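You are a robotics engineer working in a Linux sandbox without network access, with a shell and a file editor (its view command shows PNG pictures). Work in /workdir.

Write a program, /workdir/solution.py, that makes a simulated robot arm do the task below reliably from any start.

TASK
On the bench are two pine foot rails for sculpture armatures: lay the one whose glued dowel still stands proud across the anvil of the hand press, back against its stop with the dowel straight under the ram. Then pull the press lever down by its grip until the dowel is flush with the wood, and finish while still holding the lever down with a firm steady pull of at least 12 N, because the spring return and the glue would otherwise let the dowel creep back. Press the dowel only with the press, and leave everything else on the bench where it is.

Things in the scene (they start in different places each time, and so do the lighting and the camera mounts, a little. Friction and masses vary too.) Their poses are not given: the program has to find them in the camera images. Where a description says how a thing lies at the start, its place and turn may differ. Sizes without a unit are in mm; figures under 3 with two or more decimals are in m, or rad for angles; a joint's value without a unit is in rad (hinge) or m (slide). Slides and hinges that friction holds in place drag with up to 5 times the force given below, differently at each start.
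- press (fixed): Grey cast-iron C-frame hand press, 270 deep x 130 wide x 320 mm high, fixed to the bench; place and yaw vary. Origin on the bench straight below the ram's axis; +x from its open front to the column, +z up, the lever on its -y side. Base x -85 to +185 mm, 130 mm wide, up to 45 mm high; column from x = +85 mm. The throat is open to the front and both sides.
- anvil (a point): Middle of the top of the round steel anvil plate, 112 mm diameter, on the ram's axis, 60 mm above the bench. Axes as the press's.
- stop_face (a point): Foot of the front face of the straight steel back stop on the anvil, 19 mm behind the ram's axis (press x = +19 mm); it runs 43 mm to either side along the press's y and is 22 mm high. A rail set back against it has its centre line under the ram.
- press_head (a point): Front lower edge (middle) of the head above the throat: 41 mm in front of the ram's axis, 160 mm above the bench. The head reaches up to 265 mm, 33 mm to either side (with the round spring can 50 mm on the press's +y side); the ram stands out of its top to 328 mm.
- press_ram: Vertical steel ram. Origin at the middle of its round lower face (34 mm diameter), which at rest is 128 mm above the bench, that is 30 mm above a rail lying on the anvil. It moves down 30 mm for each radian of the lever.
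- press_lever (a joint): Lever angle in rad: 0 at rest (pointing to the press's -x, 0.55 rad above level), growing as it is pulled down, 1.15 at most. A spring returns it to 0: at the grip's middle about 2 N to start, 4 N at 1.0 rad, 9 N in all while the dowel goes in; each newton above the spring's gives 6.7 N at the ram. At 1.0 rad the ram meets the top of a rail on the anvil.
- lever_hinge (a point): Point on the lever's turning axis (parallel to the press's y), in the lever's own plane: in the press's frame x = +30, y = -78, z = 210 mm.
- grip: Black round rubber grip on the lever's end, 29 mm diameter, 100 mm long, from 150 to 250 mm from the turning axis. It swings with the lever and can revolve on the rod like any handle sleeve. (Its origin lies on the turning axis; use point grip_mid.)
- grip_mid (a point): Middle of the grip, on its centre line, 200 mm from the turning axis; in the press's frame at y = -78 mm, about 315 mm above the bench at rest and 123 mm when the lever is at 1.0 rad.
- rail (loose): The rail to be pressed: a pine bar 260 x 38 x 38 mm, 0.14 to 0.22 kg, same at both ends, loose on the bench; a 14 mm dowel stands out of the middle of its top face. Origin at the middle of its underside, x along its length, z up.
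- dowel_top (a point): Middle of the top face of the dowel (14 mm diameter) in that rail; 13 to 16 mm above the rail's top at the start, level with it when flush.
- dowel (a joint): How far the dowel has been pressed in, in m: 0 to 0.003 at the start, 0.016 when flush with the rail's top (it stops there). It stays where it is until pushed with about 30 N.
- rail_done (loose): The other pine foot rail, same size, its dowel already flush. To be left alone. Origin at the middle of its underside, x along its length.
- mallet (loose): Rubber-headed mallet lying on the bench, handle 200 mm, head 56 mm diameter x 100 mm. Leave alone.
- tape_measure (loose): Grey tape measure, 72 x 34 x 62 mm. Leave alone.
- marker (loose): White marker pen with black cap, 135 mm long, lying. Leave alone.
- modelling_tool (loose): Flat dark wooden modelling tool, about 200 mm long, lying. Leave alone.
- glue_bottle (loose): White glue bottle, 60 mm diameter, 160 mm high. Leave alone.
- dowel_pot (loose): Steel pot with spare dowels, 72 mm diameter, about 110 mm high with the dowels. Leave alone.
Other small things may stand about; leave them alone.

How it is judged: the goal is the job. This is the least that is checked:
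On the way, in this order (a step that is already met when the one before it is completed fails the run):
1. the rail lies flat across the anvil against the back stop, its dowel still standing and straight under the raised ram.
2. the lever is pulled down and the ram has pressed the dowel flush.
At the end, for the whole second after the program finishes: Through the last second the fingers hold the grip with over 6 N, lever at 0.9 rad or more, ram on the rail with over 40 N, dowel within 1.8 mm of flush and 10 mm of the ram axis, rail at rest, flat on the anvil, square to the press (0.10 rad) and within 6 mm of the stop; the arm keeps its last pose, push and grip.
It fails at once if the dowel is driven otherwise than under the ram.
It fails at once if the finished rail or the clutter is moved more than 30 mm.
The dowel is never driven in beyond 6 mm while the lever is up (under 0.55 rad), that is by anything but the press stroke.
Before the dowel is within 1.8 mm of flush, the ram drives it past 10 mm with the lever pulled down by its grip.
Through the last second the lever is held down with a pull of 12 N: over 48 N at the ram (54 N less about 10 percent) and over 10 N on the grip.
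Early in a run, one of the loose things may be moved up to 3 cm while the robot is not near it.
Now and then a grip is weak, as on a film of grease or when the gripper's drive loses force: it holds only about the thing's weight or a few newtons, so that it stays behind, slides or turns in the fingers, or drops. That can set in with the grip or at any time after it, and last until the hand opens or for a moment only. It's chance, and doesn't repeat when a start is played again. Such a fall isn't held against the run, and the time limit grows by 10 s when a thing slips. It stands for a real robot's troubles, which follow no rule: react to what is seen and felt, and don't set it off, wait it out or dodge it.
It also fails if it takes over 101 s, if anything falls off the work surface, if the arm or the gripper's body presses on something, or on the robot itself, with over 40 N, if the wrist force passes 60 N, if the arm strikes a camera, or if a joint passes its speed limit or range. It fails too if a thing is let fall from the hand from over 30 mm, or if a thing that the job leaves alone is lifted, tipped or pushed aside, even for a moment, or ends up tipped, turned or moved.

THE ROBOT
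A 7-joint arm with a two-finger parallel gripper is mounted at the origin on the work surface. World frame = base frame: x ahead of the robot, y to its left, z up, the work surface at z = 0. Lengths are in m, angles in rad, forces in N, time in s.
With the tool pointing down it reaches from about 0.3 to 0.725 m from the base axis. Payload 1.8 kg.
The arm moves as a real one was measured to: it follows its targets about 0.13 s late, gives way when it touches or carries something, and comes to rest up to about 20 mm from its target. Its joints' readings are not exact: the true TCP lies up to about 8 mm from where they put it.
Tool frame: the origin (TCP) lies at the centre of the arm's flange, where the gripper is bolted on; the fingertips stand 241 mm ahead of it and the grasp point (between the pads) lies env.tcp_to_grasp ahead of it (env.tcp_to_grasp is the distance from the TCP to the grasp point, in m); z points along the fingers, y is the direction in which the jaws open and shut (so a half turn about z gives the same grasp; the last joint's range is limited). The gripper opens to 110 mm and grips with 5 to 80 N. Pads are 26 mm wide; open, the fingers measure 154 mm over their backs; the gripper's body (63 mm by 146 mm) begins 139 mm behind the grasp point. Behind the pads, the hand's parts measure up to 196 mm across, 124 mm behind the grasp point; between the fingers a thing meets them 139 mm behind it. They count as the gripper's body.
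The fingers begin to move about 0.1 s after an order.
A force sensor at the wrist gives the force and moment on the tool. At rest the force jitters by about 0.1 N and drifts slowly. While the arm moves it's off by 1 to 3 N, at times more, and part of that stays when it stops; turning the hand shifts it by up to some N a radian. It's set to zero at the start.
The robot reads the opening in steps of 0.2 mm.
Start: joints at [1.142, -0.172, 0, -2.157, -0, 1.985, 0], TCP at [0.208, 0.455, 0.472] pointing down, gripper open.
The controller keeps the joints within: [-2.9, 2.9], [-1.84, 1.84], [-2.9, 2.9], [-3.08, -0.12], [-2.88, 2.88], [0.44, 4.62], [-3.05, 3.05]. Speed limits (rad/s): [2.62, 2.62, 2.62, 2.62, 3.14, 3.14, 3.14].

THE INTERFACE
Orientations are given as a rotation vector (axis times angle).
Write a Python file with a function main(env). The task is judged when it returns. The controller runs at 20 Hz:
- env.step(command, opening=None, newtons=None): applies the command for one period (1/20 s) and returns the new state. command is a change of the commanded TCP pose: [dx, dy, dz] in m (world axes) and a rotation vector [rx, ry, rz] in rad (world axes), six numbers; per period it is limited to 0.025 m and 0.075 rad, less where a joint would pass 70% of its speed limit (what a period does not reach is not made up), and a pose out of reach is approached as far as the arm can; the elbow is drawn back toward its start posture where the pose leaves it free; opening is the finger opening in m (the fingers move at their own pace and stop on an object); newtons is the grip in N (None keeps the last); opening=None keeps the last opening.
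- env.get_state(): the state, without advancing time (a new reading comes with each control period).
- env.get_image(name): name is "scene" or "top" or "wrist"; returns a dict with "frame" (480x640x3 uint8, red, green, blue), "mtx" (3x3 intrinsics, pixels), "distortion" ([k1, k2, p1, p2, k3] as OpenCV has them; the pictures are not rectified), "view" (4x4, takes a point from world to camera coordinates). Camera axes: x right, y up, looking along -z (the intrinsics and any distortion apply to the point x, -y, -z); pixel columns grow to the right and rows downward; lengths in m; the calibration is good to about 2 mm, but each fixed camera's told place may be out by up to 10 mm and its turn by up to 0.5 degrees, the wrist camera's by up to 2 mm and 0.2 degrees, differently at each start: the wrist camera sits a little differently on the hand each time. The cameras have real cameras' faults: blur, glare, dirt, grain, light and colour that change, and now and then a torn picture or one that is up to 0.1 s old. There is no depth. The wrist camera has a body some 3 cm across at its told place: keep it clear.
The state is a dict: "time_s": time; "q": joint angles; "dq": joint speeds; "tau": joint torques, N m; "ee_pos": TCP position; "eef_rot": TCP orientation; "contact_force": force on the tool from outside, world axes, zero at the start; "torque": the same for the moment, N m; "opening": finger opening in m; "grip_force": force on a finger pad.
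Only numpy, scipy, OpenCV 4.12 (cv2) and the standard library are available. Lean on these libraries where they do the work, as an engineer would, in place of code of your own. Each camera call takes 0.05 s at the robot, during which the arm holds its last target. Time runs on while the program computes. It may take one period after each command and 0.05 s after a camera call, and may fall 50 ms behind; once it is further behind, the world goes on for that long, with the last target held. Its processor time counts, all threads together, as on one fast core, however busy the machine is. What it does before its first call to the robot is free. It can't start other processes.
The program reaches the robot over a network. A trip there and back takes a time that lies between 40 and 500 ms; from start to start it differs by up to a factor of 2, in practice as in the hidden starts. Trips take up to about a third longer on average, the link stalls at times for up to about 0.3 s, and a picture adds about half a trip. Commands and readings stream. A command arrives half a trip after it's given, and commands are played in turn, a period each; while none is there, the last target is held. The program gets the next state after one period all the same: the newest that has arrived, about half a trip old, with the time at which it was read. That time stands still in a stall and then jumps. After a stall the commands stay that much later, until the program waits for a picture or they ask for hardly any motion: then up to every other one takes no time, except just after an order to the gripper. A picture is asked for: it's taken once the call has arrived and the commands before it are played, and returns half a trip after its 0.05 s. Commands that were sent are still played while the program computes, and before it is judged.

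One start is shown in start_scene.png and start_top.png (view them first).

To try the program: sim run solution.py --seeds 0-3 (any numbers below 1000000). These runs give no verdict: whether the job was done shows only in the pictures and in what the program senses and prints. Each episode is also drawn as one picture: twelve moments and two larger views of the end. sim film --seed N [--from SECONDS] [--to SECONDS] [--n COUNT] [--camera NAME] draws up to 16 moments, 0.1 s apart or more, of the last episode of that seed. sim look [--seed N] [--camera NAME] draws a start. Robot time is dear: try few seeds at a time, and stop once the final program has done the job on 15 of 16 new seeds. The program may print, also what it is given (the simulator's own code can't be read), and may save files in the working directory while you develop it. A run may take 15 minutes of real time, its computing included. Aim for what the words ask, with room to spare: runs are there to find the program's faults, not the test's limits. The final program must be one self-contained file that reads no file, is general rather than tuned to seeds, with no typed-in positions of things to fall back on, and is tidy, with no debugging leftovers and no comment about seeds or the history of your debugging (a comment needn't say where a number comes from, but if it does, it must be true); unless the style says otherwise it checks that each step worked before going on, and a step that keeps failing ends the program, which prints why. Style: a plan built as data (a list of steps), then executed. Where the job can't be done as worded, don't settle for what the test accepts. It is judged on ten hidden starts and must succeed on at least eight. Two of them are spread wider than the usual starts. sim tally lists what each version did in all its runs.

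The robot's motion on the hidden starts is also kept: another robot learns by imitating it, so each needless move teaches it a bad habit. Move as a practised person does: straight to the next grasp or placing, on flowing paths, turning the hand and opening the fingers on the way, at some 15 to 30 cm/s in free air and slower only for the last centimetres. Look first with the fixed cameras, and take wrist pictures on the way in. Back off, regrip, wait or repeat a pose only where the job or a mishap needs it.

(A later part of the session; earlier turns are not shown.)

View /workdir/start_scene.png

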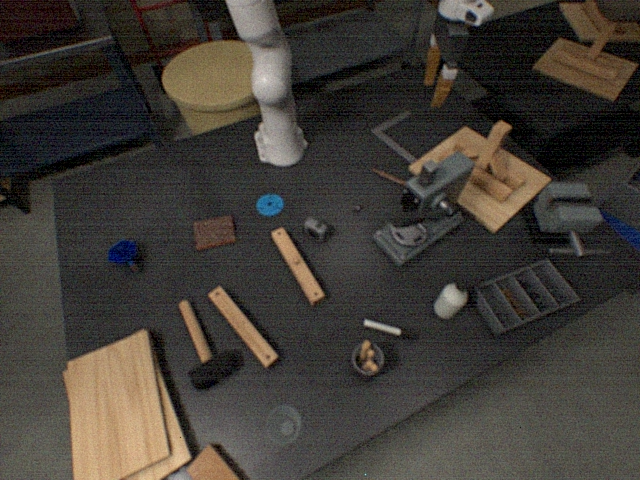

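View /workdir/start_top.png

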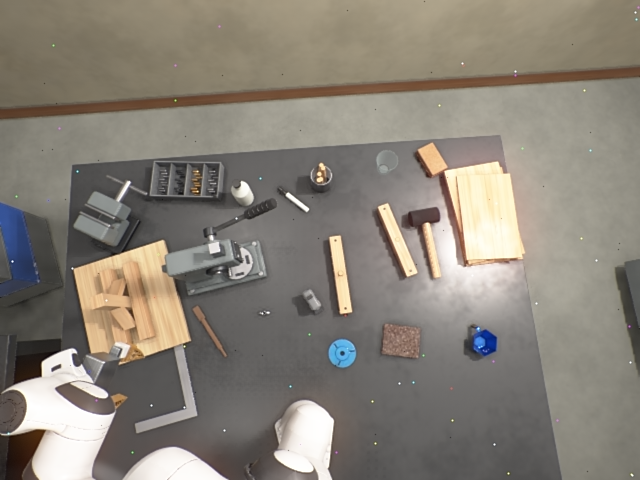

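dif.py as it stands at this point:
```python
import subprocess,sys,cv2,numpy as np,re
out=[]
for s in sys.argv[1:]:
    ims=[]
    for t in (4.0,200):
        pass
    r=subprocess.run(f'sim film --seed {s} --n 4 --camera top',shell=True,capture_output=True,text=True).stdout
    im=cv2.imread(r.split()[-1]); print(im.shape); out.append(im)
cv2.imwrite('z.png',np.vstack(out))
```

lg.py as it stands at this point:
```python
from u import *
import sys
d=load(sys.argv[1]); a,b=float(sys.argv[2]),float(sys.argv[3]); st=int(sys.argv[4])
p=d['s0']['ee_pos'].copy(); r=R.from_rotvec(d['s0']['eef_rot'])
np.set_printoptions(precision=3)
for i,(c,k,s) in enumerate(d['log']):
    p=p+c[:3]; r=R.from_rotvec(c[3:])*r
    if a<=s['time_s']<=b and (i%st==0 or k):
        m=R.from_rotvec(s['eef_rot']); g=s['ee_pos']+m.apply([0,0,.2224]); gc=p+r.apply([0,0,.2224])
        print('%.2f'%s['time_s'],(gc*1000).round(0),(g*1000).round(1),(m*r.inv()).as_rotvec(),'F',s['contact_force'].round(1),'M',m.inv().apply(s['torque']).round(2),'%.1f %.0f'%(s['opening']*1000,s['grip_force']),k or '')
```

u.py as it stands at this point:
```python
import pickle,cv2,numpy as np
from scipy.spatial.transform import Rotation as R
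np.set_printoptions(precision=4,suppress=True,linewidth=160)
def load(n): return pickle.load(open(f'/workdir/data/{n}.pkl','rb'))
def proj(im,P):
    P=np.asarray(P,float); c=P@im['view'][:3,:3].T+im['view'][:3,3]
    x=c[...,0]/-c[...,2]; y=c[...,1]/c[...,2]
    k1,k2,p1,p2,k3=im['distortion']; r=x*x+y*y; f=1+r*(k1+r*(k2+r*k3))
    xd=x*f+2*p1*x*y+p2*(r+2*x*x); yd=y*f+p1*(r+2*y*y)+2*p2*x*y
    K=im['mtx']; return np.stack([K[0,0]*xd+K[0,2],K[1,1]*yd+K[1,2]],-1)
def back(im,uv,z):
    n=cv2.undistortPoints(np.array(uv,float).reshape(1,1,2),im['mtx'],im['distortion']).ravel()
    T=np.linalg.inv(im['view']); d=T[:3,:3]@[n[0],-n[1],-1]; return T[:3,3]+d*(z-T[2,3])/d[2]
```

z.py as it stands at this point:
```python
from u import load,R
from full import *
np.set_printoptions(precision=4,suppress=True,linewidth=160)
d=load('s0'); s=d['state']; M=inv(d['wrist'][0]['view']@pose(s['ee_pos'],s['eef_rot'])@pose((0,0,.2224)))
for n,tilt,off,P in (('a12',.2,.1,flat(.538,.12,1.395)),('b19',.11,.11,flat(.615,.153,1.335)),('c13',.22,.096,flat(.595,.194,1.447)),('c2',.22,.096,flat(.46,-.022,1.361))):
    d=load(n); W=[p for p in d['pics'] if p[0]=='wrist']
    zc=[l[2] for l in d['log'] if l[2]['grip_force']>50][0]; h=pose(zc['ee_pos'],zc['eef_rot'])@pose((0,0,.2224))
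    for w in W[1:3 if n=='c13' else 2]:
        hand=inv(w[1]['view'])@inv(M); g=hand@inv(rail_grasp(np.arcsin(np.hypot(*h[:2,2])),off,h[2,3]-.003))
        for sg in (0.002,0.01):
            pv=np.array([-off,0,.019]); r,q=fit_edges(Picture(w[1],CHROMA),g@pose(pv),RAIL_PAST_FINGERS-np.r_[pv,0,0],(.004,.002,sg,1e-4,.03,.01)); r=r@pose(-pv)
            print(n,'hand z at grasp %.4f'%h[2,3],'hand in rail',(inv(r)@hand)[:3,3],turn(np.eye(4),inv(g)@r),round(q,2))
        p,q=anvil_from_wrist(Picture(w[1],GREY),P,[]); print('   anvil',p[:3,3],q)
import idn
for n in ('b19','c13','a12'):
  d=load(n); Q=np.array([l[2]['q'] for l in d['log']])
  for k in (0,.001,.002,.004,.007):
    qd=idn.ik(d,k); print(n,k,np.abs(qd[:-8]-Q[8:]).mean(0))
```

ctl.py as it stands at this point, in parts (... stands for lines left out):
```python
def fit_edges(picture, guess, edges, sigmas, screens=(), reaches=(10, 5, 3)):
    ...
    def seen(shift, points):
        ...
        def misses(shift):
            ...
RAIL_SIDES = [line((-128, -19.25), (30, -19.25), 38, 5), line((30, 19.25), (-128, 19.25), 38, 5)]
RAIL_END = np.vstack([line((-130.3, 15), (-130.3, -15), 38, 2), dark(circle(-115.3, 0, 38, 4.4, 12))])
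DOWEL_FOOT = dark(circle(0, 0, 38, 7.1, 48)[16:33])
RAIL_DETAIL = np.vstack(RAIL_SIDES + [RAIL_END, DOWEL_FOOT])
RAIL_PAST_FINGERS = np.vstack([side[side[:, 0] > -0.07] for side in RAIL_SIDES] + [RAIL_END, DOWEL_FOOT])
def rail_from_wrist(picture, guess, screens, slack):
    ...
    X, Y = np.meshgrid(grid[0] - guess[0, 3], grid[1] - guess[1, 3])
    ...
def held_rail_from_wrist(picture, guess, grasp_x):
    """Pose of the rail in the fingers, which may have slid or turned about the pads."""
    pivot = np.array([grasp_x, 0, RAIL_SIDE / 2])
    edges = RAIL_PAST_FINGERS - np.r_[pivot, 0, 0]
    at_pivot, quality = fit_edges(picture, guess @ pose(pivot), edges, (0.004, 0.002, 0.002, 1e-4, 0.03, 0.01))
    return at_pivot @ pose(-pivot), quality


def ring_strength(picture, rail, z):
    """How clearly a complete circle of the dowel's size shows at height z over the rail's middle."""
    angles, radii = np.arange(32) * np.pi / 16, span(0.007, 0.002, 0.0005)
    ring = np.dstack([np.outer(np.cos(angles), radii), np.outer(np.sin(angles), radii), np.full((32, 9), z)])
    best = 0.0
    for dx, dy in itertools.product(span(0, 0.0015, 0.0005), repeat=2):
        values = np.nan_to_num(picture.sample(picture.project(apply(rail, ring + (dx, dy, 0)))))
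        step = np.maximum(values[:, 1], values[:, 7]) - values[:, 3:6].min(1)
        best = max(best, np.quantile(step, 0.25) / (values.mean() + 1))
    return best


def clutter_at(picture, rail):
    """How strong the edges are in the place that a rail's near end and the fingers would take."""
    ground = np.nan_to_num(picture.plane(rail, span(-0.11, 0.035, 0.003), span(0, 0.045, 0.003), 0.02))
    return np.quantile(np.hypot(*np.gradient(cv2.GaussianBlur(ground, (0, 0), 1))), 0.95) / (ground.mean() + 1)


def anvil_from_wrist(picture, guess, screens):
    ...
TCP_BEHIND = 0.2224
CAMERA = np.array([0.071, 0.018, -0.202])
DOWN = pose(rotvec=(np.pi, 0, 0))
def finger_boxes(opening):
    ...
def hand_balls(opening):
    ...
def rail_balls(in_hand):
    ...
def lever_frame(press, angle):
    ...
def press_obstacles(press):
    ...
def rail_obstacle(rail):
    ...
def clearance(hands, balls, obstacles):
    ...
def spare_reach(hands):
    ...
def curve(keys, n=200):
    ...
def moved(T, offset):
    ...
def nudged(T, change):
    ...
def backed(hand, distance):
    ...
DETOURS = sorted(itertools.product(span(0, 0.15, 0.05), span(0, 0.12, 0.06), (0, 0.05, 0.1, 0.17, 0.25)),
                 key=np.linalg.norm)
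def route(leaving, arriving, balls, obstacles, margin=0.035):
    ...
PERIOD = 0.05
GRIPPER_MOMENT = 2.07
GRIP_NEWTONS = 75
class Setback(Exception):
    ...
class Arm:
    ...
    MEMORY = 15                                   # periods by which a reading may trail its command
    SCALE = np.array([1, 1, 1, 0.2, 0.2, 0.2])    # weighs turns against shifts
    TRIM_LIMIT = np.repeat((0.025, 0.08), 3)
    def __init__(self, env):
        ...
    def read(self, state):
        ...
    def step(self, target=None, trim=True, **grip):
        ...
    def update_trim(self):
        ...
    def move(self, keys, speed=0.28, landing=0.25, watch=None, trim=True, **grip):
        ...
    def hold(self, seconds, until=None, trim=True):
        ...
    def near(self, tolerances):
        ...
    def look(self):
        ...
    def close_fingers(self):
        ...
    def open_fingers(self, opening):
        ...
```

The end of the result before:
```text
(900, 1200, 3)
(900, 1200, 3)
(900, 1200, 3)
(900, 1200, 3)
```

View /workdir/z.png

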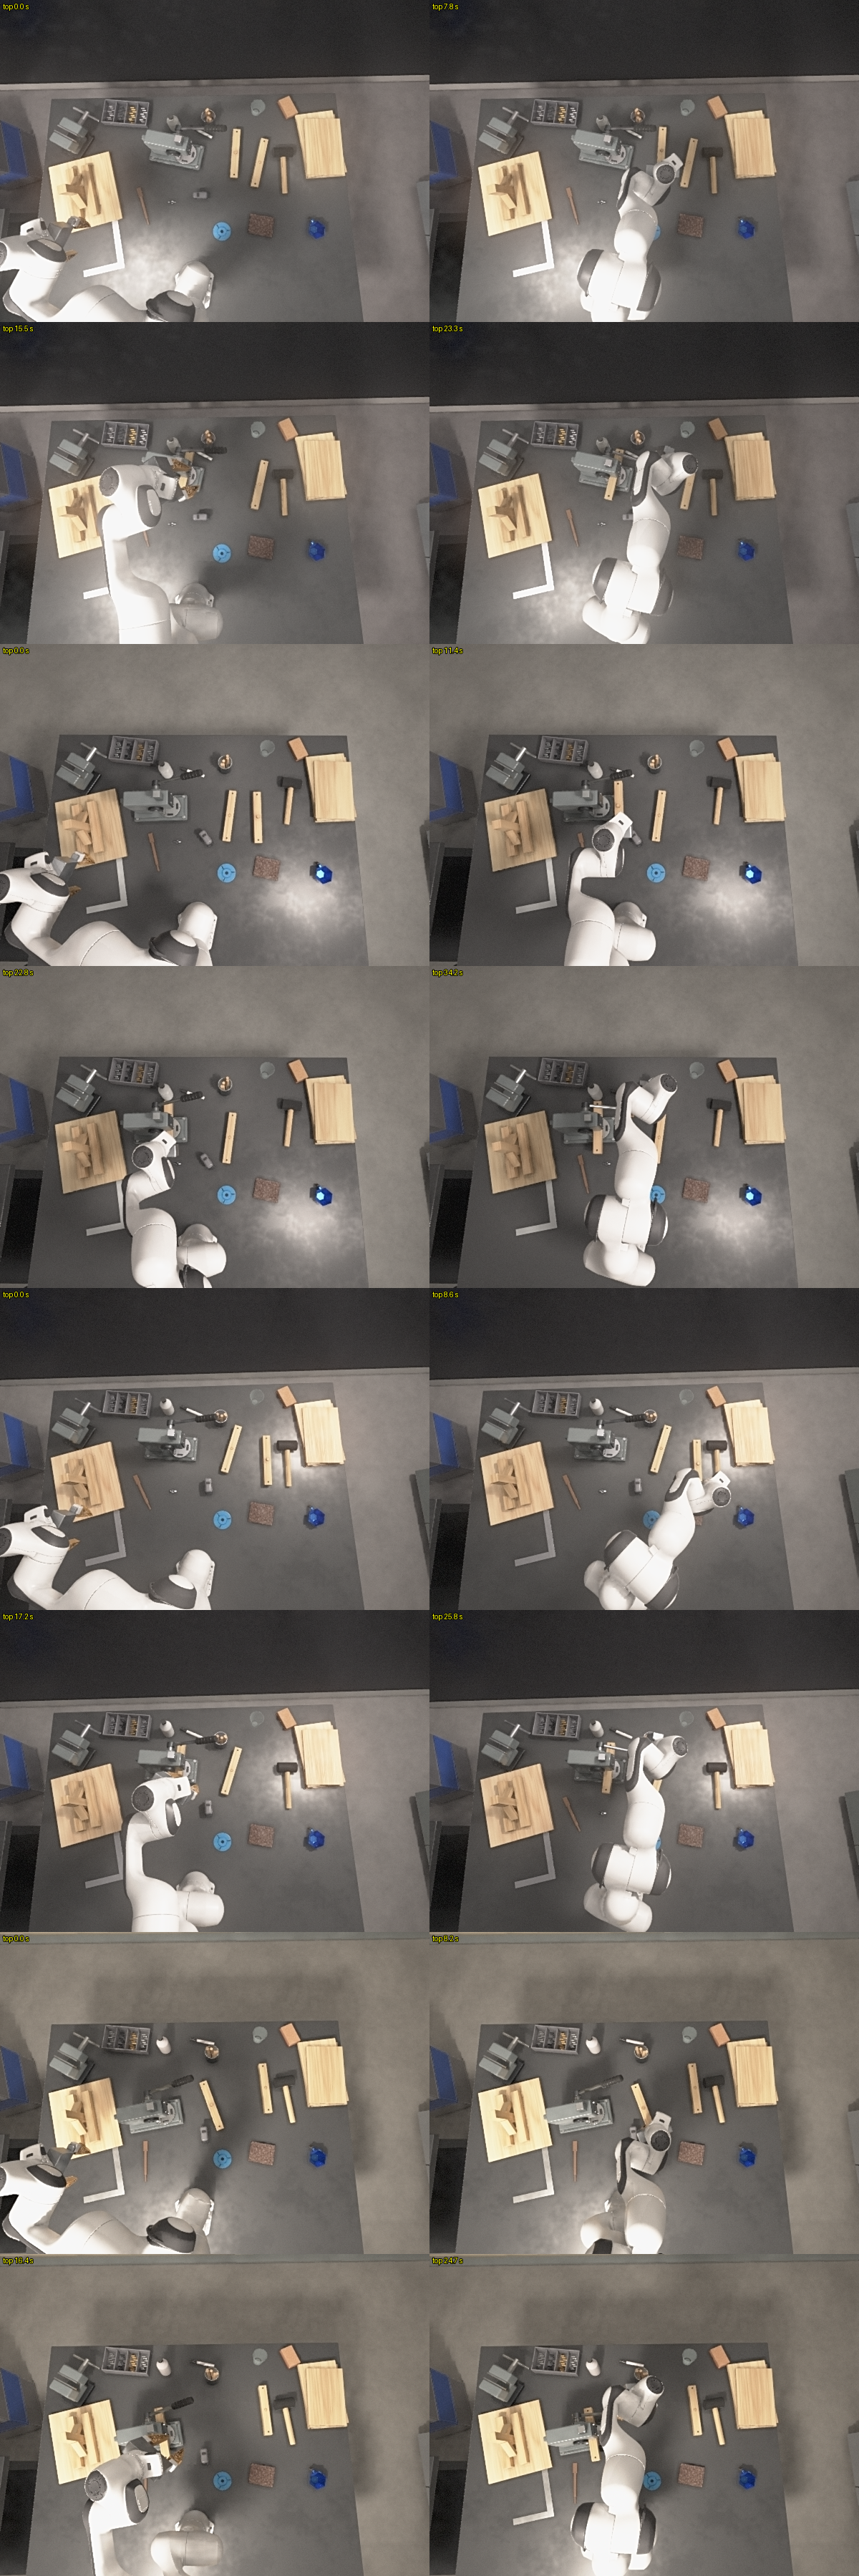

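```bash
cd /workdir; cat > dif.py <<'E'
import subprocess,sys,cv2,numpy as np,re
out=[]
for s in sys.argv[1:]:
  for cam,(x,y) in (('top',(150,120)),('scene',(150,170))):
    r=subprocess.run(f'sim film --seed {s} --n 4 --camera {cam}',shell=True,capture_output=True,text=True).stdout
    im=cv2.imread(r.split()[-1],0); a=im[:450,:600]; b=im[450:,:600] if cam=='top' else im[450:,600:]
    o=np.dstack([b,b,a])[y:y+220,x:x+320]
    o=cv2.resize(o,None,fx=1.5,fy=1.5,interpolation=cv2.INTER_CUBIC); cv2.putText(o,s,(5,20),0,.7,(0,255,0),2); out.append(o)
while len(out)%4: out.append(out[0]*0)
cv2.imwrite('z.png',np.vstack([np.hstack(out[i:i+4]) for i in range(0,len(out),4)]))
E
python3 dif.py 100 101 102 103 19 2
```

View /workdir/z.png

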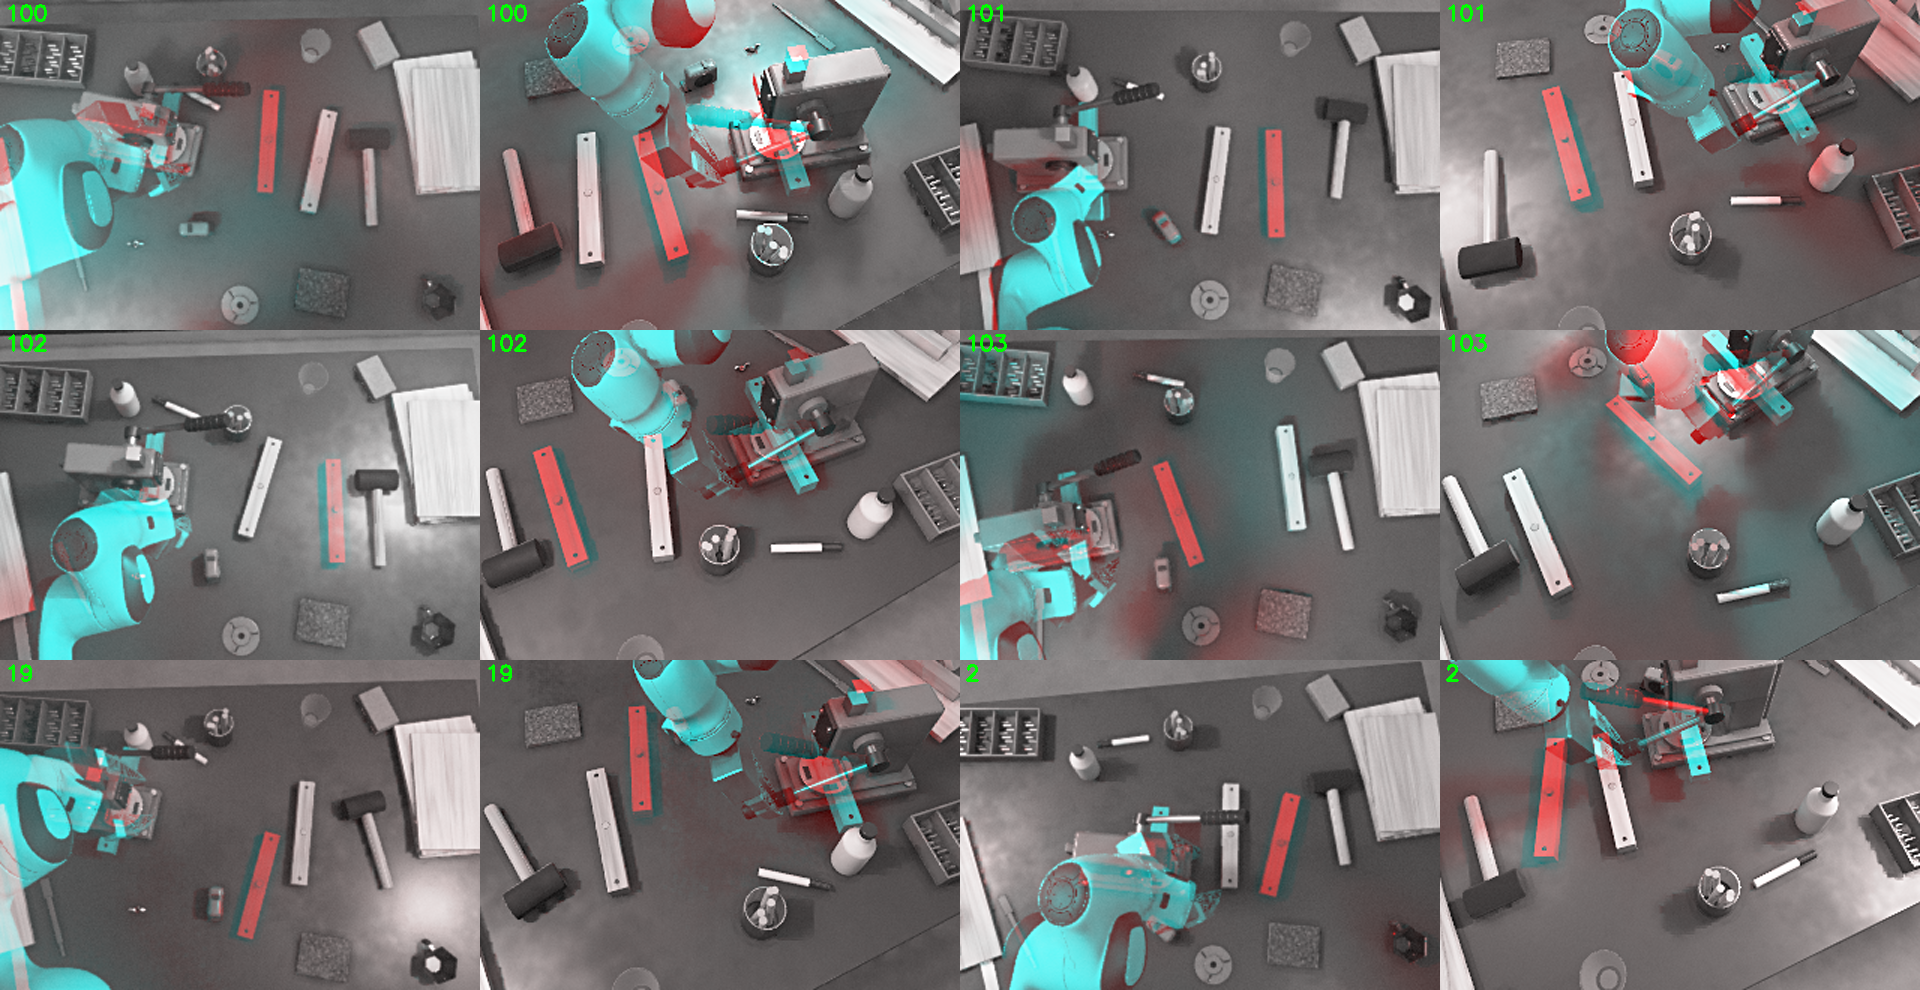

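```bash
cd /workdir; python3 lg.py b19 5.6 9.3 2; cat > z.py <<'E'
from u import *
import full as S
d=load('c13'); w=[p for p in d['pics'] if p[0]=='wrist'][0][1]
d0=load('s0'); s=d0['state']; M=d0['wrist'][0]['view']@S.pose(s['ee_pos'],s['eef_rot'])@S.pose((0,0,.2224))
d=load('survey12'); w=d['pics'][4][0]; op=d['pics'][4][1]['opening']
hand=S.inv(w['view'])@M; f=2
im=cv2.resize(w['frame'][200:,:,::-1],None,fx=f,fy=f,interpolation=cv2.INTER_CUBIC)
for z in np.arange(.0186,-.11,-.02):
    for sg in(-1,1):
        for t in (0,.01,.02,.03,.04):
            u=proj(w,S.apply(hand,[.013,sg*(op/2+t),z])); cv2.circle(im,tuple(np.int32((u-(0,200))*f)),3,(0,255,255) if t else (255,0,0),-1)
ims=[]
for s in range(0,24):
    d=load('s%d'%s); pic=d['top'][0]
    X,Y=np.meshgrid(np.arange(.5,.25,-.00156),np.arange(.1,-.15,-.00156),indexing='ij')
    ims.append(cv2.remap(pic['frame'][:,:,::-1],proj(pic,np.dstack([X,Y,0*X+.062])).astype('f4'),None,cv2.INTER_CUBIC)[:160,:160])
cv2.imwrite('z.png',np.vstack([im]+[np.hstack(ims[i:i+8]) for i in (0,8,16)]))
E
python3 z.py
```

View /workdir/z.png

```text
5.62 [ 322. -150.   74.] [ 288.3 -135.3  136.3] [ 0.025 -0.01   0.013] F [-0.8 -0.2 -0.3] M [ 0.06 -0.3  -0.01] 58.1 0 
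5.79 [ 326. -151.   61.] [ 300.6 -140.2  125.4] [ 0.024 -0.03   0.012] F [-0.9 -0.3  1.1] M [-0.02 -0.26  0.01] 58.1 0 
5.88 [ 328. -151.   52.] [ 307.9 -141.   113.5] [ 0.026 -0.036  0.014] F [-0.4  0.6  1.1] M [-0.02 -0.23 -0.  ] 58.1 0 
5.98 [ 329. -151.   45.] [ 314.2 -140.3   97.6] [ 0.029 -0.034  0.014] F [-0.2  0.3  0.7] M [-0.   -0.2  -0.01] 58.1 0 
6.08 [ 330. -151.   40.] [ 318.2 -139.2   82.3] [ 0.031 -0.029  0.014] F [ 0.2 -0.  -1.3] M [ 0.04 -0.22  0.  ] 58.1 0 
6.17 [ 330. -152.   36.] [ 319.8 -139.4   68.8] [ 0.029 -0.019  0.014] F [ 0.5 -0.  -2.1] M [ 0.04 -0.27 -0.  ] 58.1 0 
6.28 [ 331. -152.   34.] [ 321.6 -141.6   56.4] [ 0.023 -0.009  0.015] F [ 0.2 -0.7 -1.4] M [ 0.04 -0.23  0.  ] 58.1 0 
6.38 [ 331. -152.   33.] [ 323.1 -144.    48.9] [ 0.018 -0.005  0.017] F [ 0.4 -1.9 -0.3] M [-0.04 -0.2   0.01] 57.9 0 
6.50 [ 332. -152.   33.] [ 324.2 -146.6   42.6] [ 0.013 -0.001  0.018] F [ 0.6 -0.4  0.2] M [-0.08 -0.2  -0.01] 57.9 0 
6.58 [ 332. -151.   33.] [ 324.7 -147.9   39.7] [0.01  0.001 0.02 ] F [-0.6 -0.3  1.6] M [-0.09 -0.22 -0.03] 57.9 0 
6.68 [ 333. -150.   33.] [ 325.2 -148.8   36.5] [0.007 0.003 0.022] F [ 0.6 -1.   0.2] M [-0.07 -0.22  0.  ] 57.9 0 
6.75 [ 333. -150.   33.] [ 325.4 -149.2   35.2] [0.004 0.005 0.023] F [ 0.1 -0.8  0.3] M [-0.06 -0.21 -0.  ] 57.9 0 
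6.88 [ 334. -149.   33.] [ 325.9 -149.7   34. ] [-0.     0.009  0.024] F [-0.3 -0.4  0.2] M [-0.04 -0.26 -0.02] 57.9 0 
6.97 [ 334. -148.   33.] [ 326.1 -149.8   33.9] [-0.003  0.01   0.024] F [ 0.1 -0.8  0.3] M [-0.05 -0.26 -0.02] 57.9 0 
7.04 [ 335. -147.   33.] [ 326.3 -149.6   33.9] [-0.004  0.012  0.025] F [ 0.2 -0.8 -0.1] M [-0.05 -0.27 -0.01] 57.9 0 
7.19 [ 335. -146.   32.] [ 327.  -149.1   34.1] [-0.006  0.011  0.024] F [-0.2 -0.6 -0.2] M [-0.03 -0.25 -0.01] 57.9 0 {'opening': 0.0, 'newtons': 75}
7.30 [ 335. -146.   32.] [ 327.7 -148.7   34.3] [-0.006  0.01   0.023] F [-0.2 -0.9 -0.3] M [-0.04 -0.27 -0.02] 57.9 0 
7.39 [ 335. -146.   32.] [ 328.3 -148.3   34.4] [-0.006  0.008  0.023] F [ 0.  -0.8  0.2] M [-0.03 -0.26 -0.02] 57.9 0 
7.48 [ 335. -146.   32.] [ 328.9 -147.9   34.6] [-0.006  0.007  0.022] F [-0.2 -1.   0.1] M [-0.03 -0.28 -0.01] 57.9 0 
7.58 [ 335. -146.   32.] [ 329.5 -147.5   34.7] [-0.005  0.005  0.022] F [ 0.1 -0.6 -0.4] M [ 0.08 -0.23 -0.  ] 53.2 0 
7.68 [ 335. -146.   32.] [ 330.2 -147.    34.8] [-0.005  0.004  0.021] F [-0.2 -0.9  0.5] M [ 0.05 -0.3   0.03] 35.5 75 
7.76 [ 335. -146.   34.] [ 330.2 -147.    34.8] [-0.005  0.004  0.021] F [-0.1 -0.7  0.6] M [ 0.04 -0.31  0.02] 35.5 75 
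7.88 [ 335. -145.   42.] [ 330.2 -147.    34.8] [-0.007  0.004  0.021] F [-0.2 -0.8  0.6] M [ 0.06 -0.3   0.01] 35.5 75 
7.98 [ 335. -145.   57.] [ 330.2 -146.9   34.8] [-0.009  0.005  0.022] F [-0.2 -0.8  0.5] M [ 0.05 -0.31  0.01] 35.5 75 
8.10 [ 335. -144.   78.] [ 330.2 -146.9   34.8] [-0.01   0.005  0.023] F [-0.  -0.7  0.6] M [ 0.06 -0.31  0.01] 35.5 75 
8.18 [ 335. -144.   97.] [ 330.2 -147.    34.8] [-0.012  0.005  0.023] F [-0.2 -0.3  0.2] M [ 0.19 -0.38 -0.01] 35.5 75 
8.27 [ 335. -143.  109.] [ 330.2 -147.2   34.9] [-0.014  0.006  0.024] F [ 0.  -0.5 -1.6] M [ 0.19 -0.22 -0.03] 35.5 75 
8.37 [ 336. -140.  116.] [ 329.5 -148.1   37.6] [-0.019  0.017  0.024] F [-0.5 -0.8 -2.8] M [ 0.14 -0.28 -0.01] 35.5 75 
8.50 [ 343. -129.  120.] [ 328.6 -148.3   51.7] [-0.025  0.044  0.019] F [ 0.9 -0.4 -4.1] M [ 0.13 -0.53 -0.01] 35.5 75 
8.61 [ 353. -112.  122.] [ 331.  -147.9   71.5] [-0.026  0.049  0.009] F [-0.1 -0.5 -2.4] M [ 0.19 -0.42 -0.  ] 35.5 75 
8.69 [365. -93. 123.] [ 333.7 -147.4   87.3] [-0.025  0.043 -0.002] F [ 0.4 -1.7 -1.6] M [ 0.11 -0.35 -0.  ] 35.5 75 
8.78 [375. -74. 124.] [ 336.3 -145.2  100.8] [-0.022  0.032 -0.014] F [ 0.5 -2.2 -1. ] M [-0.08 -0.41  0.02] 35.5 75 
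8.88 [386. -56. 124.] [ 340.2 -137.7  110. ] [-0.015  0.02  -0.019] F [-0.4 -1.3 -0.9] M [-0.06 -0.54  0.02] 35.5 75 
8.97 [397. -37. 124.] [ 345.6 -126.9  114.7] [-0.011  0.012 -0.024] F [-1.1 -2.4 -2.5] M [-0.26 -0.49  0.01] 35.5 75 
9.09 [409. -19. 124.] [ 353.5 -105.   118.4] [-0.005  0.008 -0.023] F [-0.7 -2.4 -3.2] M [-0.02 -0.48  0.02] 35.5 75 
9.18 [420.  -0. 123.] [360.4 -85.  120.5] [-0.     0.007 -0.021] F [-1.6 -0.3 -2.2] M [ 0.04 -0.58 -0.01] 35.5 75 
9.28 [431.  19. 123.] [368.7 -65.8 122.2] [ 0.004  0.004 -0.02 ] F [-1.4 -0.7 -2.1] M [ 0.07 -0.58  0.01] 35.5 75
```

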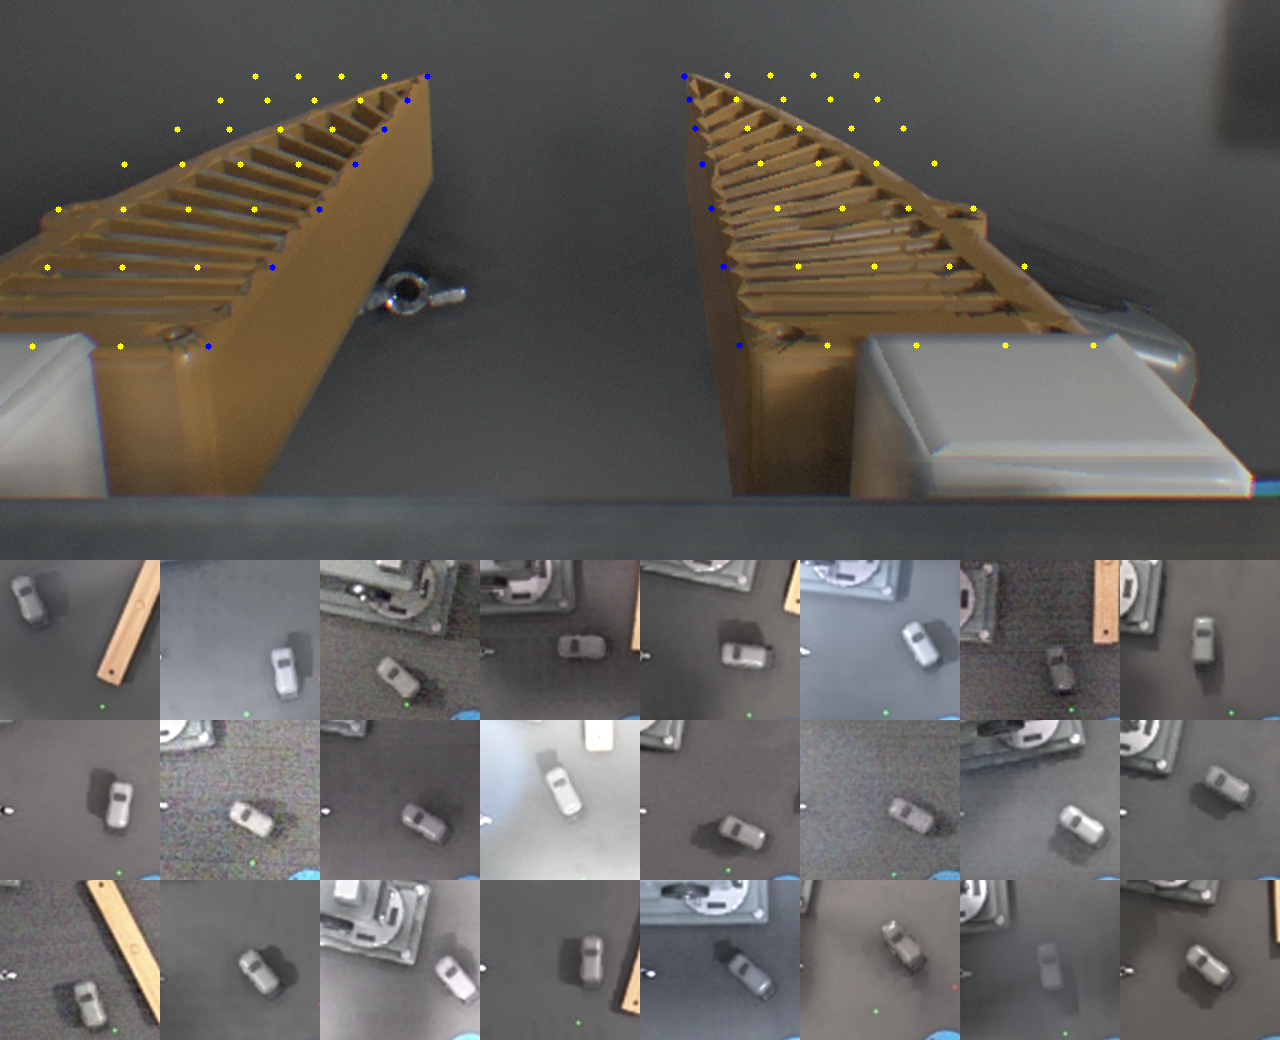

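```bash
cd /workdir; cat >> vis.py <<'E'


# The tape measure stands on edge: its rounded outline and the dark slider on top.
TAPE_OUTLINE = np.vstack([line((-26, -17), (26, -17), 50, 6), line((26, 17), (-26, 17), 50, 6),
                          line((36, -11), (36, 11), 38, 6), line((-36, 11), (-36, -11), 38, 6),
                          dark(rectangle(4, 17, -10, 10, 62, 6))])


def tape_scores(picture, xs, ys, yaws):
    matcher = EdgeMatcher(picture, xs, ys, 0.04, signed=True)
    return np.array([matcher.score(TAPE_OUTLINE, yaw) for yaw in yaws])
E
sed -i 's/^BENCH_X, BENCH_Y = .*/BENCH_X, BENCH_Y = span(0.56, 0.31, 0.005), span(-0.08, 0.48, 0.005)/' vis.py
python3 - <<'E'
c=open('/workdir/ctl.py').read()
a=c.index("def ring_strength"); b=c.index("def clutter_at")
c=c[:a]+'''def ring_strength(picture, rail, z, directions):
    """How clearly arcs of the dowel's outline show at height z over the rail's middle.
    The arcs face along the rail, where its grain makes no edges."""
    angles = np.concatenate([span(direction, 0.7, 0.14) for direction in directions])
    radii = span(0.007, 0.002, 0.0005)
    ring = np.dstack([np.outer(np.cos(angles), radii), np.outer(np.sin(angles), radii),
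                      np.full((len(angles), len(radii)), z)])
    best = 0.0
    for dx, dy in itertools.product(span(0, 0.001, 0.0005), repeat=2):
        values = np.nan_to_num(picture.sample(picture.project(apply(rail, ring + (dx, dy, 0)))))
        step = np.maximum(values[:, 1], values[:, 7]) - values[:, 3:6].min(1)
        best = max(best, np.quantile(step, 0.4) / (values.mean() + 1))
    return best


def flushness(picture, rail):
    """Well above 1 for a flush dowel, whose outline's far side a standing one hides."""
    return ((ring_strength(picture, rail, RAIL_SIDE, [0]) + 0.01)
            / (ring_strength(picture, rail, DOWEL_TOP, [0, np.pi]) + 0.01))


'''+c[b:]
open('/workdir/ctl.py','w').write(c)
E
cat vis.py ctl.py job.py > full.py
cat > t4.py <<'E'
from u import load
from full import *
import time
from multiprocessing import Pool
np.set_printoptions(precision=3,suppress=True,linewidth=200)
def f(s):
    d=load('s%d'%s); shots=[d['top'][0],d['scene'][0]]
    G=[Picture(x,GREY) for x in shots]; t=time.process_time()
    b=find_on_bench(G,tape_scores,span(0,3.05,.2),2)
    o='%d %s %s %.2f %.2f next %.2f %s t %.2f'%(s,b[0][0][0],b[0][1][0]-b[0][0][0],b[0][0][1],b[0][1][1],merged(b[1])[1],b[1][0][0],time.process_time()-t)
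    return o
if __name__=='__main__':
    for r in Pool(4).map(f,range(48)): print(r)
    for n in 'a12 b18 b19 c13 c2 c18 d100 d101 d102 d103'.split():
        d=load(n); P={k:[p[1] for p in d['pics'] if p[0]==k] for k in ('top','scene','wrist')}
        w=P['wrist'][1 if n[0]=='d' else 0]
        rails=find_on_bench([Picture(P[k][0],WOOD) for k in ('top','scene')],rail_scores,span(0,np.pi/2,.05),2)
        for r in rails:
            g=facing_away(merged(r)[0]); r,q=rail_from_wrist(Picture(w,CHROMA),g,[],.035); p=Picture(w,BLUISH)
            print(n,q.round(2) if q else 0,p.project(r[:3,3]+(0,0,.038)).round(),'%.3f %.3f  %.2f'%(ring_strength(p,r,.038,[0]),ring_strength(p,r,.0525,[0,np.pi]),flushness(p,r)))
E
OMP_NUM_THREADS=1 python3 t4.py
```

```text
0 [ 0.417 -0.242 -3.06 ] [-0.008 -0.004  0.   ] 0.62 0.61 next 0.58 [ 0.615 -0.235  0.015] t 0.10
1 [0.551 0.048 2.385] [ 0.01  -0.014 -0.03 ] 0.30 0.45 next 0.61 [ 0.328 -0.093  0.155] t 0.08
2 [ 0.624 -0.226 -0.14 ] [-0.018  0.006 -0.015] 0.75 0.62 next 0.59 [ 0.406 -0.298  2.755] t 0.08
3 [ 0.367 -0.058  1.555] [-0.006  0.008  0.03 ] 0.86 0.55 next 0.61 [ 0.558 -0.274 -0.14 ] t 0.09
4 [ 0.353 -0.06   1.46 ] [-0.012  0.002  0.   ] 0.85 0.50 next 0.64 [ 0.572 -0.315 -0.23 ] t 0.09
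5 [ 0.37  -0.087  0.46 ] [-0.004 -0.004 -0.03 ] 0.87 0.44 next 0.59 [ 0.473 -0.18   2.94 ] t 0.08
6 [ 0.482 -0.381 -3.06 ] [0.016 0.004 0.   ] 0.55 0.61 next 0.65 [ 0.603 -0.132 -0.015] t 0.10
7 [ 0.376 -0.028  0.   ] [-0.01   0.008 -0.015] 0.89 0.68 next 0.73 [ 0.557 -0.327  0.015] t 0.09
8 [ 0.369 -0.085 -0.2  ] [0.008 0.    0.045] 0.92 0.75 next 0.55 [ 0.646 -0.272 -0.23 ] t 0.09
9 [ 0.347 -0.042  1.03 ] [-0.022  0.002  0.03 ] 0.83 0.63 next 0.50 [ 0.757 -0.1    0.23 ] t 0.09
10 [ 0.342 -0.061  1.03 ] [-0.004  0.004  0.   ] 0.87 0.35 next 0.43 [0.87 0.25 3.03] t 0.08
11 [ 0.392 -0.028  0.445] [ 0.    -0.006 -0.075] 0.86 0.70 next 0.56 [ 0.477 -0.312 -3.06 ] t 0.10
12 [ 0.326 -0.06   1.2  ] [ 0.004 -0.008 -0.03 ] 0.88 0.70 next 0.65 [ 0.394 -0.192  2.785] t 0.09
13 [ 0.352 -0.073  1.03 ] [-0.014 -0.002 -0.06 ] 0.81 0.68 next 0.57 [ 0.507 -0.272 -3.06 ] t 0.08
14 [ 0.337 -0.09   1.03 ] [-0.004  0.    -0.03 ] 0.90 0.65 next 0.58 [ 0.678 -0.225  0.14 ] t 0.09
15 [ 0.402 -0.065  1.03 ] [-0.004 -0.002 -0.015] 0.85 0.75 next 0.64 [ 0.523 -0.187  0.23 ] t 0.09
16 [ 0.307 -0.039  0.37 ] [ 0.008  0.016 -0.03 ] 0.82 0.74 next 0.60 [ 0.477 -0.227  0.14 ] t 0.09
17 [ 0.357 -0.053  0.66 ] [ 0.008 -0.008 -0.045] 0.88 0.67 next 0.59 [ 0.326 -0.22   3.06 ] t 0.08
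18 [ 0.348 -0.11   0.74 ] [-0.016  0.     0.03 ] 0.88 0.38 next 0.60 [ 0.452 -0.355  3.06 ] t 0.09
19 [ 0.378 -0.073  0.   ] [-0.02  -0.006  0.015] 0.74 0.57 next 0.58 [ 0.512 -0.205 -0.355] t 0.10
20 [ 0.355 -0.069  0.83 ] [-0.002  0.004  0.   ] 0.82 0.69 next 0.60 [ 0.543 -0.277 -3.   ] t 0.10
21 [ 0.67  -0.198  0.015] [-0.002 -0.012  0.   ] 0.72 0.62 next 0.63 [ 0.403 -0.057  0.66 ] t 0.09
22 [ 0.621 -0.333 -0.23 ] [0.006 0.006 0.015] 0.70 0.53 next 0.62 [ 0.739 -0.136  0.23 ] t 0.09
23 [ 0.368 -0.035  0.83 ] [-0.006  0.012  0.03 ] 0.84 0.77 next 0.68 [ 0.537 -0.313 -3.   ] t 0.08
24 [ 0.321 -0.087  0.26 ] [ 0.004 -0.01  -0.03 ] 0.88 0.75 next 0.66 [ 0.445 -0.205  3.06 ] t 0.09
25 [ 0.366 -0.04  -0.155] [ 0.004 -0.002  0.   ] 0.81 0.70 next 0.65 [ 0.622 -0.208 -0.015] t 0.10
26 [ 0.314 -0.042  1.37 ] [ 0.006  0.004 -0.015] 0.85 0.43 next 0.61 [ 0.488 -0.125  0.015] t 0.09
27 [ 0.373 -0.04   1.46 ] [-0.002  0.01  -0.015] 0.87 0.72 next 0.72 [ 0.703 -0.214  0.14 ] t 0.10
28 [ 0.328 -0.102  0.415] [-0.002  0.     0.03 ] 0.87 0.74 next 0.61 [ 0.371 -0.285 -2.645] t 0.07
29 [ 0.369 -0.053  0.26 ] [ 0.006 -0.006 -0.03 ] 0.92 0.75 next 0.63 [ 0.5   -0.345 -3.   ] t 0.07
30 [ 0.352 -0.053  0.54 ] [0.008 0.008 0.   ] 0.90 0.78 next 0.56 [ 0.408 -0.266 -3.06 ] t 0.09
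31 [ 0.389 -0.085  0.37 ] [-0.024 -0.004 -0.03 ] 0.78 0.63 next 0.59 [ 0.572 -0.342 -2.785] t 0.09
32 [ 0.377 -0.08   1.26 ] [-0.014 -0.014 -0.03 ] 0.86 0.71 next 0.62 [ 0.745 -0.21   0.14 ] t 0.11
33 [ 0.453 -0.147  2.785] [ 0.012 -0.004 -0.03 ] 0.70 0.66 next 0.64 [ 0.641 -0.217 -0.37 ] t 0.10
34 [ 0.355 -0.091  0.355] [-0.004  0.008  0.   ] 0.86 0.59 next 0.58 [ 0.639 -0.297 -0.23 ] t 0.10
35 [ 0.353 -0.113  0.155] [ 0.002 -0.008 -0.015] 0.89 0.43 next 0.60 [ 0.545 -0.202  0.14 ] t 0.09
36 [ 0.338 -0.074  1.03 ] [-0.004  0.014  0.   ] 0.85 0.61 next 0.67 [ 0.578 -0.378  0.14 ] t 0.09
37 [ 0.323 -0.043  1.03 ] [ 0.     0.008 -0.06 ] 0.90 0.68 next 0.66 [ 0.459 -0.198  2.86 ] t 0.10
38 [ 0.34  -0.102  0.74 ] [-0.018 -0.012  0.03 ] 0.85 0.55 next 0.67 [ 0.484 -0.194  2.985] t 0.10
39 [ 0.369 -0.103  0.155] [ 0.006  0.008 -0.015] 0.86 0.70 next 0.64 [ 0.694 -0.107 -0.14 ] t 0.07
40 [ 0.392 -0.081  0.445] [ 0.008  0.016 -0.045] 0.86 0.71 next 0.62 [ 0.581 -0.275 -0.34 ] t 0.08
41 [ 0.35  -0.075  0.54 ] [0. 0. 0.] 0.88 0.78 next 0.63 [ 0.662 -0.1   -0.015] t 0.06
42 [ 0.395 -0.038  0.215] [-0.006  0.004  0.015] 0.84 0.77 next 0.59 [ 0.586 -0.395  0.14 ] t 0.08
43 [ 0.453 -0.228 -2.785] [0.012 0.    0.015] 0.67 0.67 next 0.63 [ 0.47  -0.357 -0.155] t 0.08
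44 [ 0.377 -0.09   0.77 ] [-0.002  0.     0.   ] 0.91 0.66 next 0.59 [ 0.733 -0.072  0.015] t 0.09
45 [ 0.492 -0.233  2.785] [-0.006  0.008  0.   ] 0.67 0.57 next 0.55 [ 0.412 -0.386 -3.   ] t 0.07
46 [ 0.528 -0.31  -3.06 ] [0.012 0.002 0.   ] 0.59 0.71 next 0.63 [ 0.428 -0.257 -2.785] t 0.07
47 [ 0.363 -0.08  -0.34 ] [-0.012 -0.014 -0.03 ] 0.89 0.76 next 0.56 [ 0.574 -0.482 -0.23 ] t 0.07
a12 0.99 [282.  58.] 0.009 0.305  0.06
a12 0.38 [138. 252.] 0.087 0.053  1.55
b18 0.91 [479. 124.] 0.038 0.009  2.55
b18 0.98 [251.  68.] 0.006 0.210  0.07
b19 0 [ 430. -260.] 0.000 0.000  1.00
b19 1.0 [290. -18.] 0.000 0.000  1.00
c13 0.95 [344.  65.] 0.006 0.170  0.09
c13 0.86 [186. 174.] 0.158 0.104  1.48
c2 0.95 [290.  42.] 0.004 0.036  0.29
c2 0.62 [137.  70.] 0.015 0.000  2.38
c18 0.98 [482. 127.] 0.059 0.010  3.36
c18 0.95 [265.  75.] 0.010 0.182  0.10
d100 1.0 [260.  38.] 0.003 0.171  0.07
d100 0.93 [465. 108.] 0.162 0.013  7.60
d101 1.0 [301.  94.] 0.005 0.227  0.07
d101 0.96 [110.  49.] 0.192 0.018  7.10
d102 0.95 [316.  90.] 0.005 0.173  0.08
d102 0.83 [ 82. -13.] 0.000 0.000  1.00
d103 0.37 [666.  80.] 0.000 0.000  1.00
d103 0.94 [318.  87.] 0.034 0.141  0.29
```

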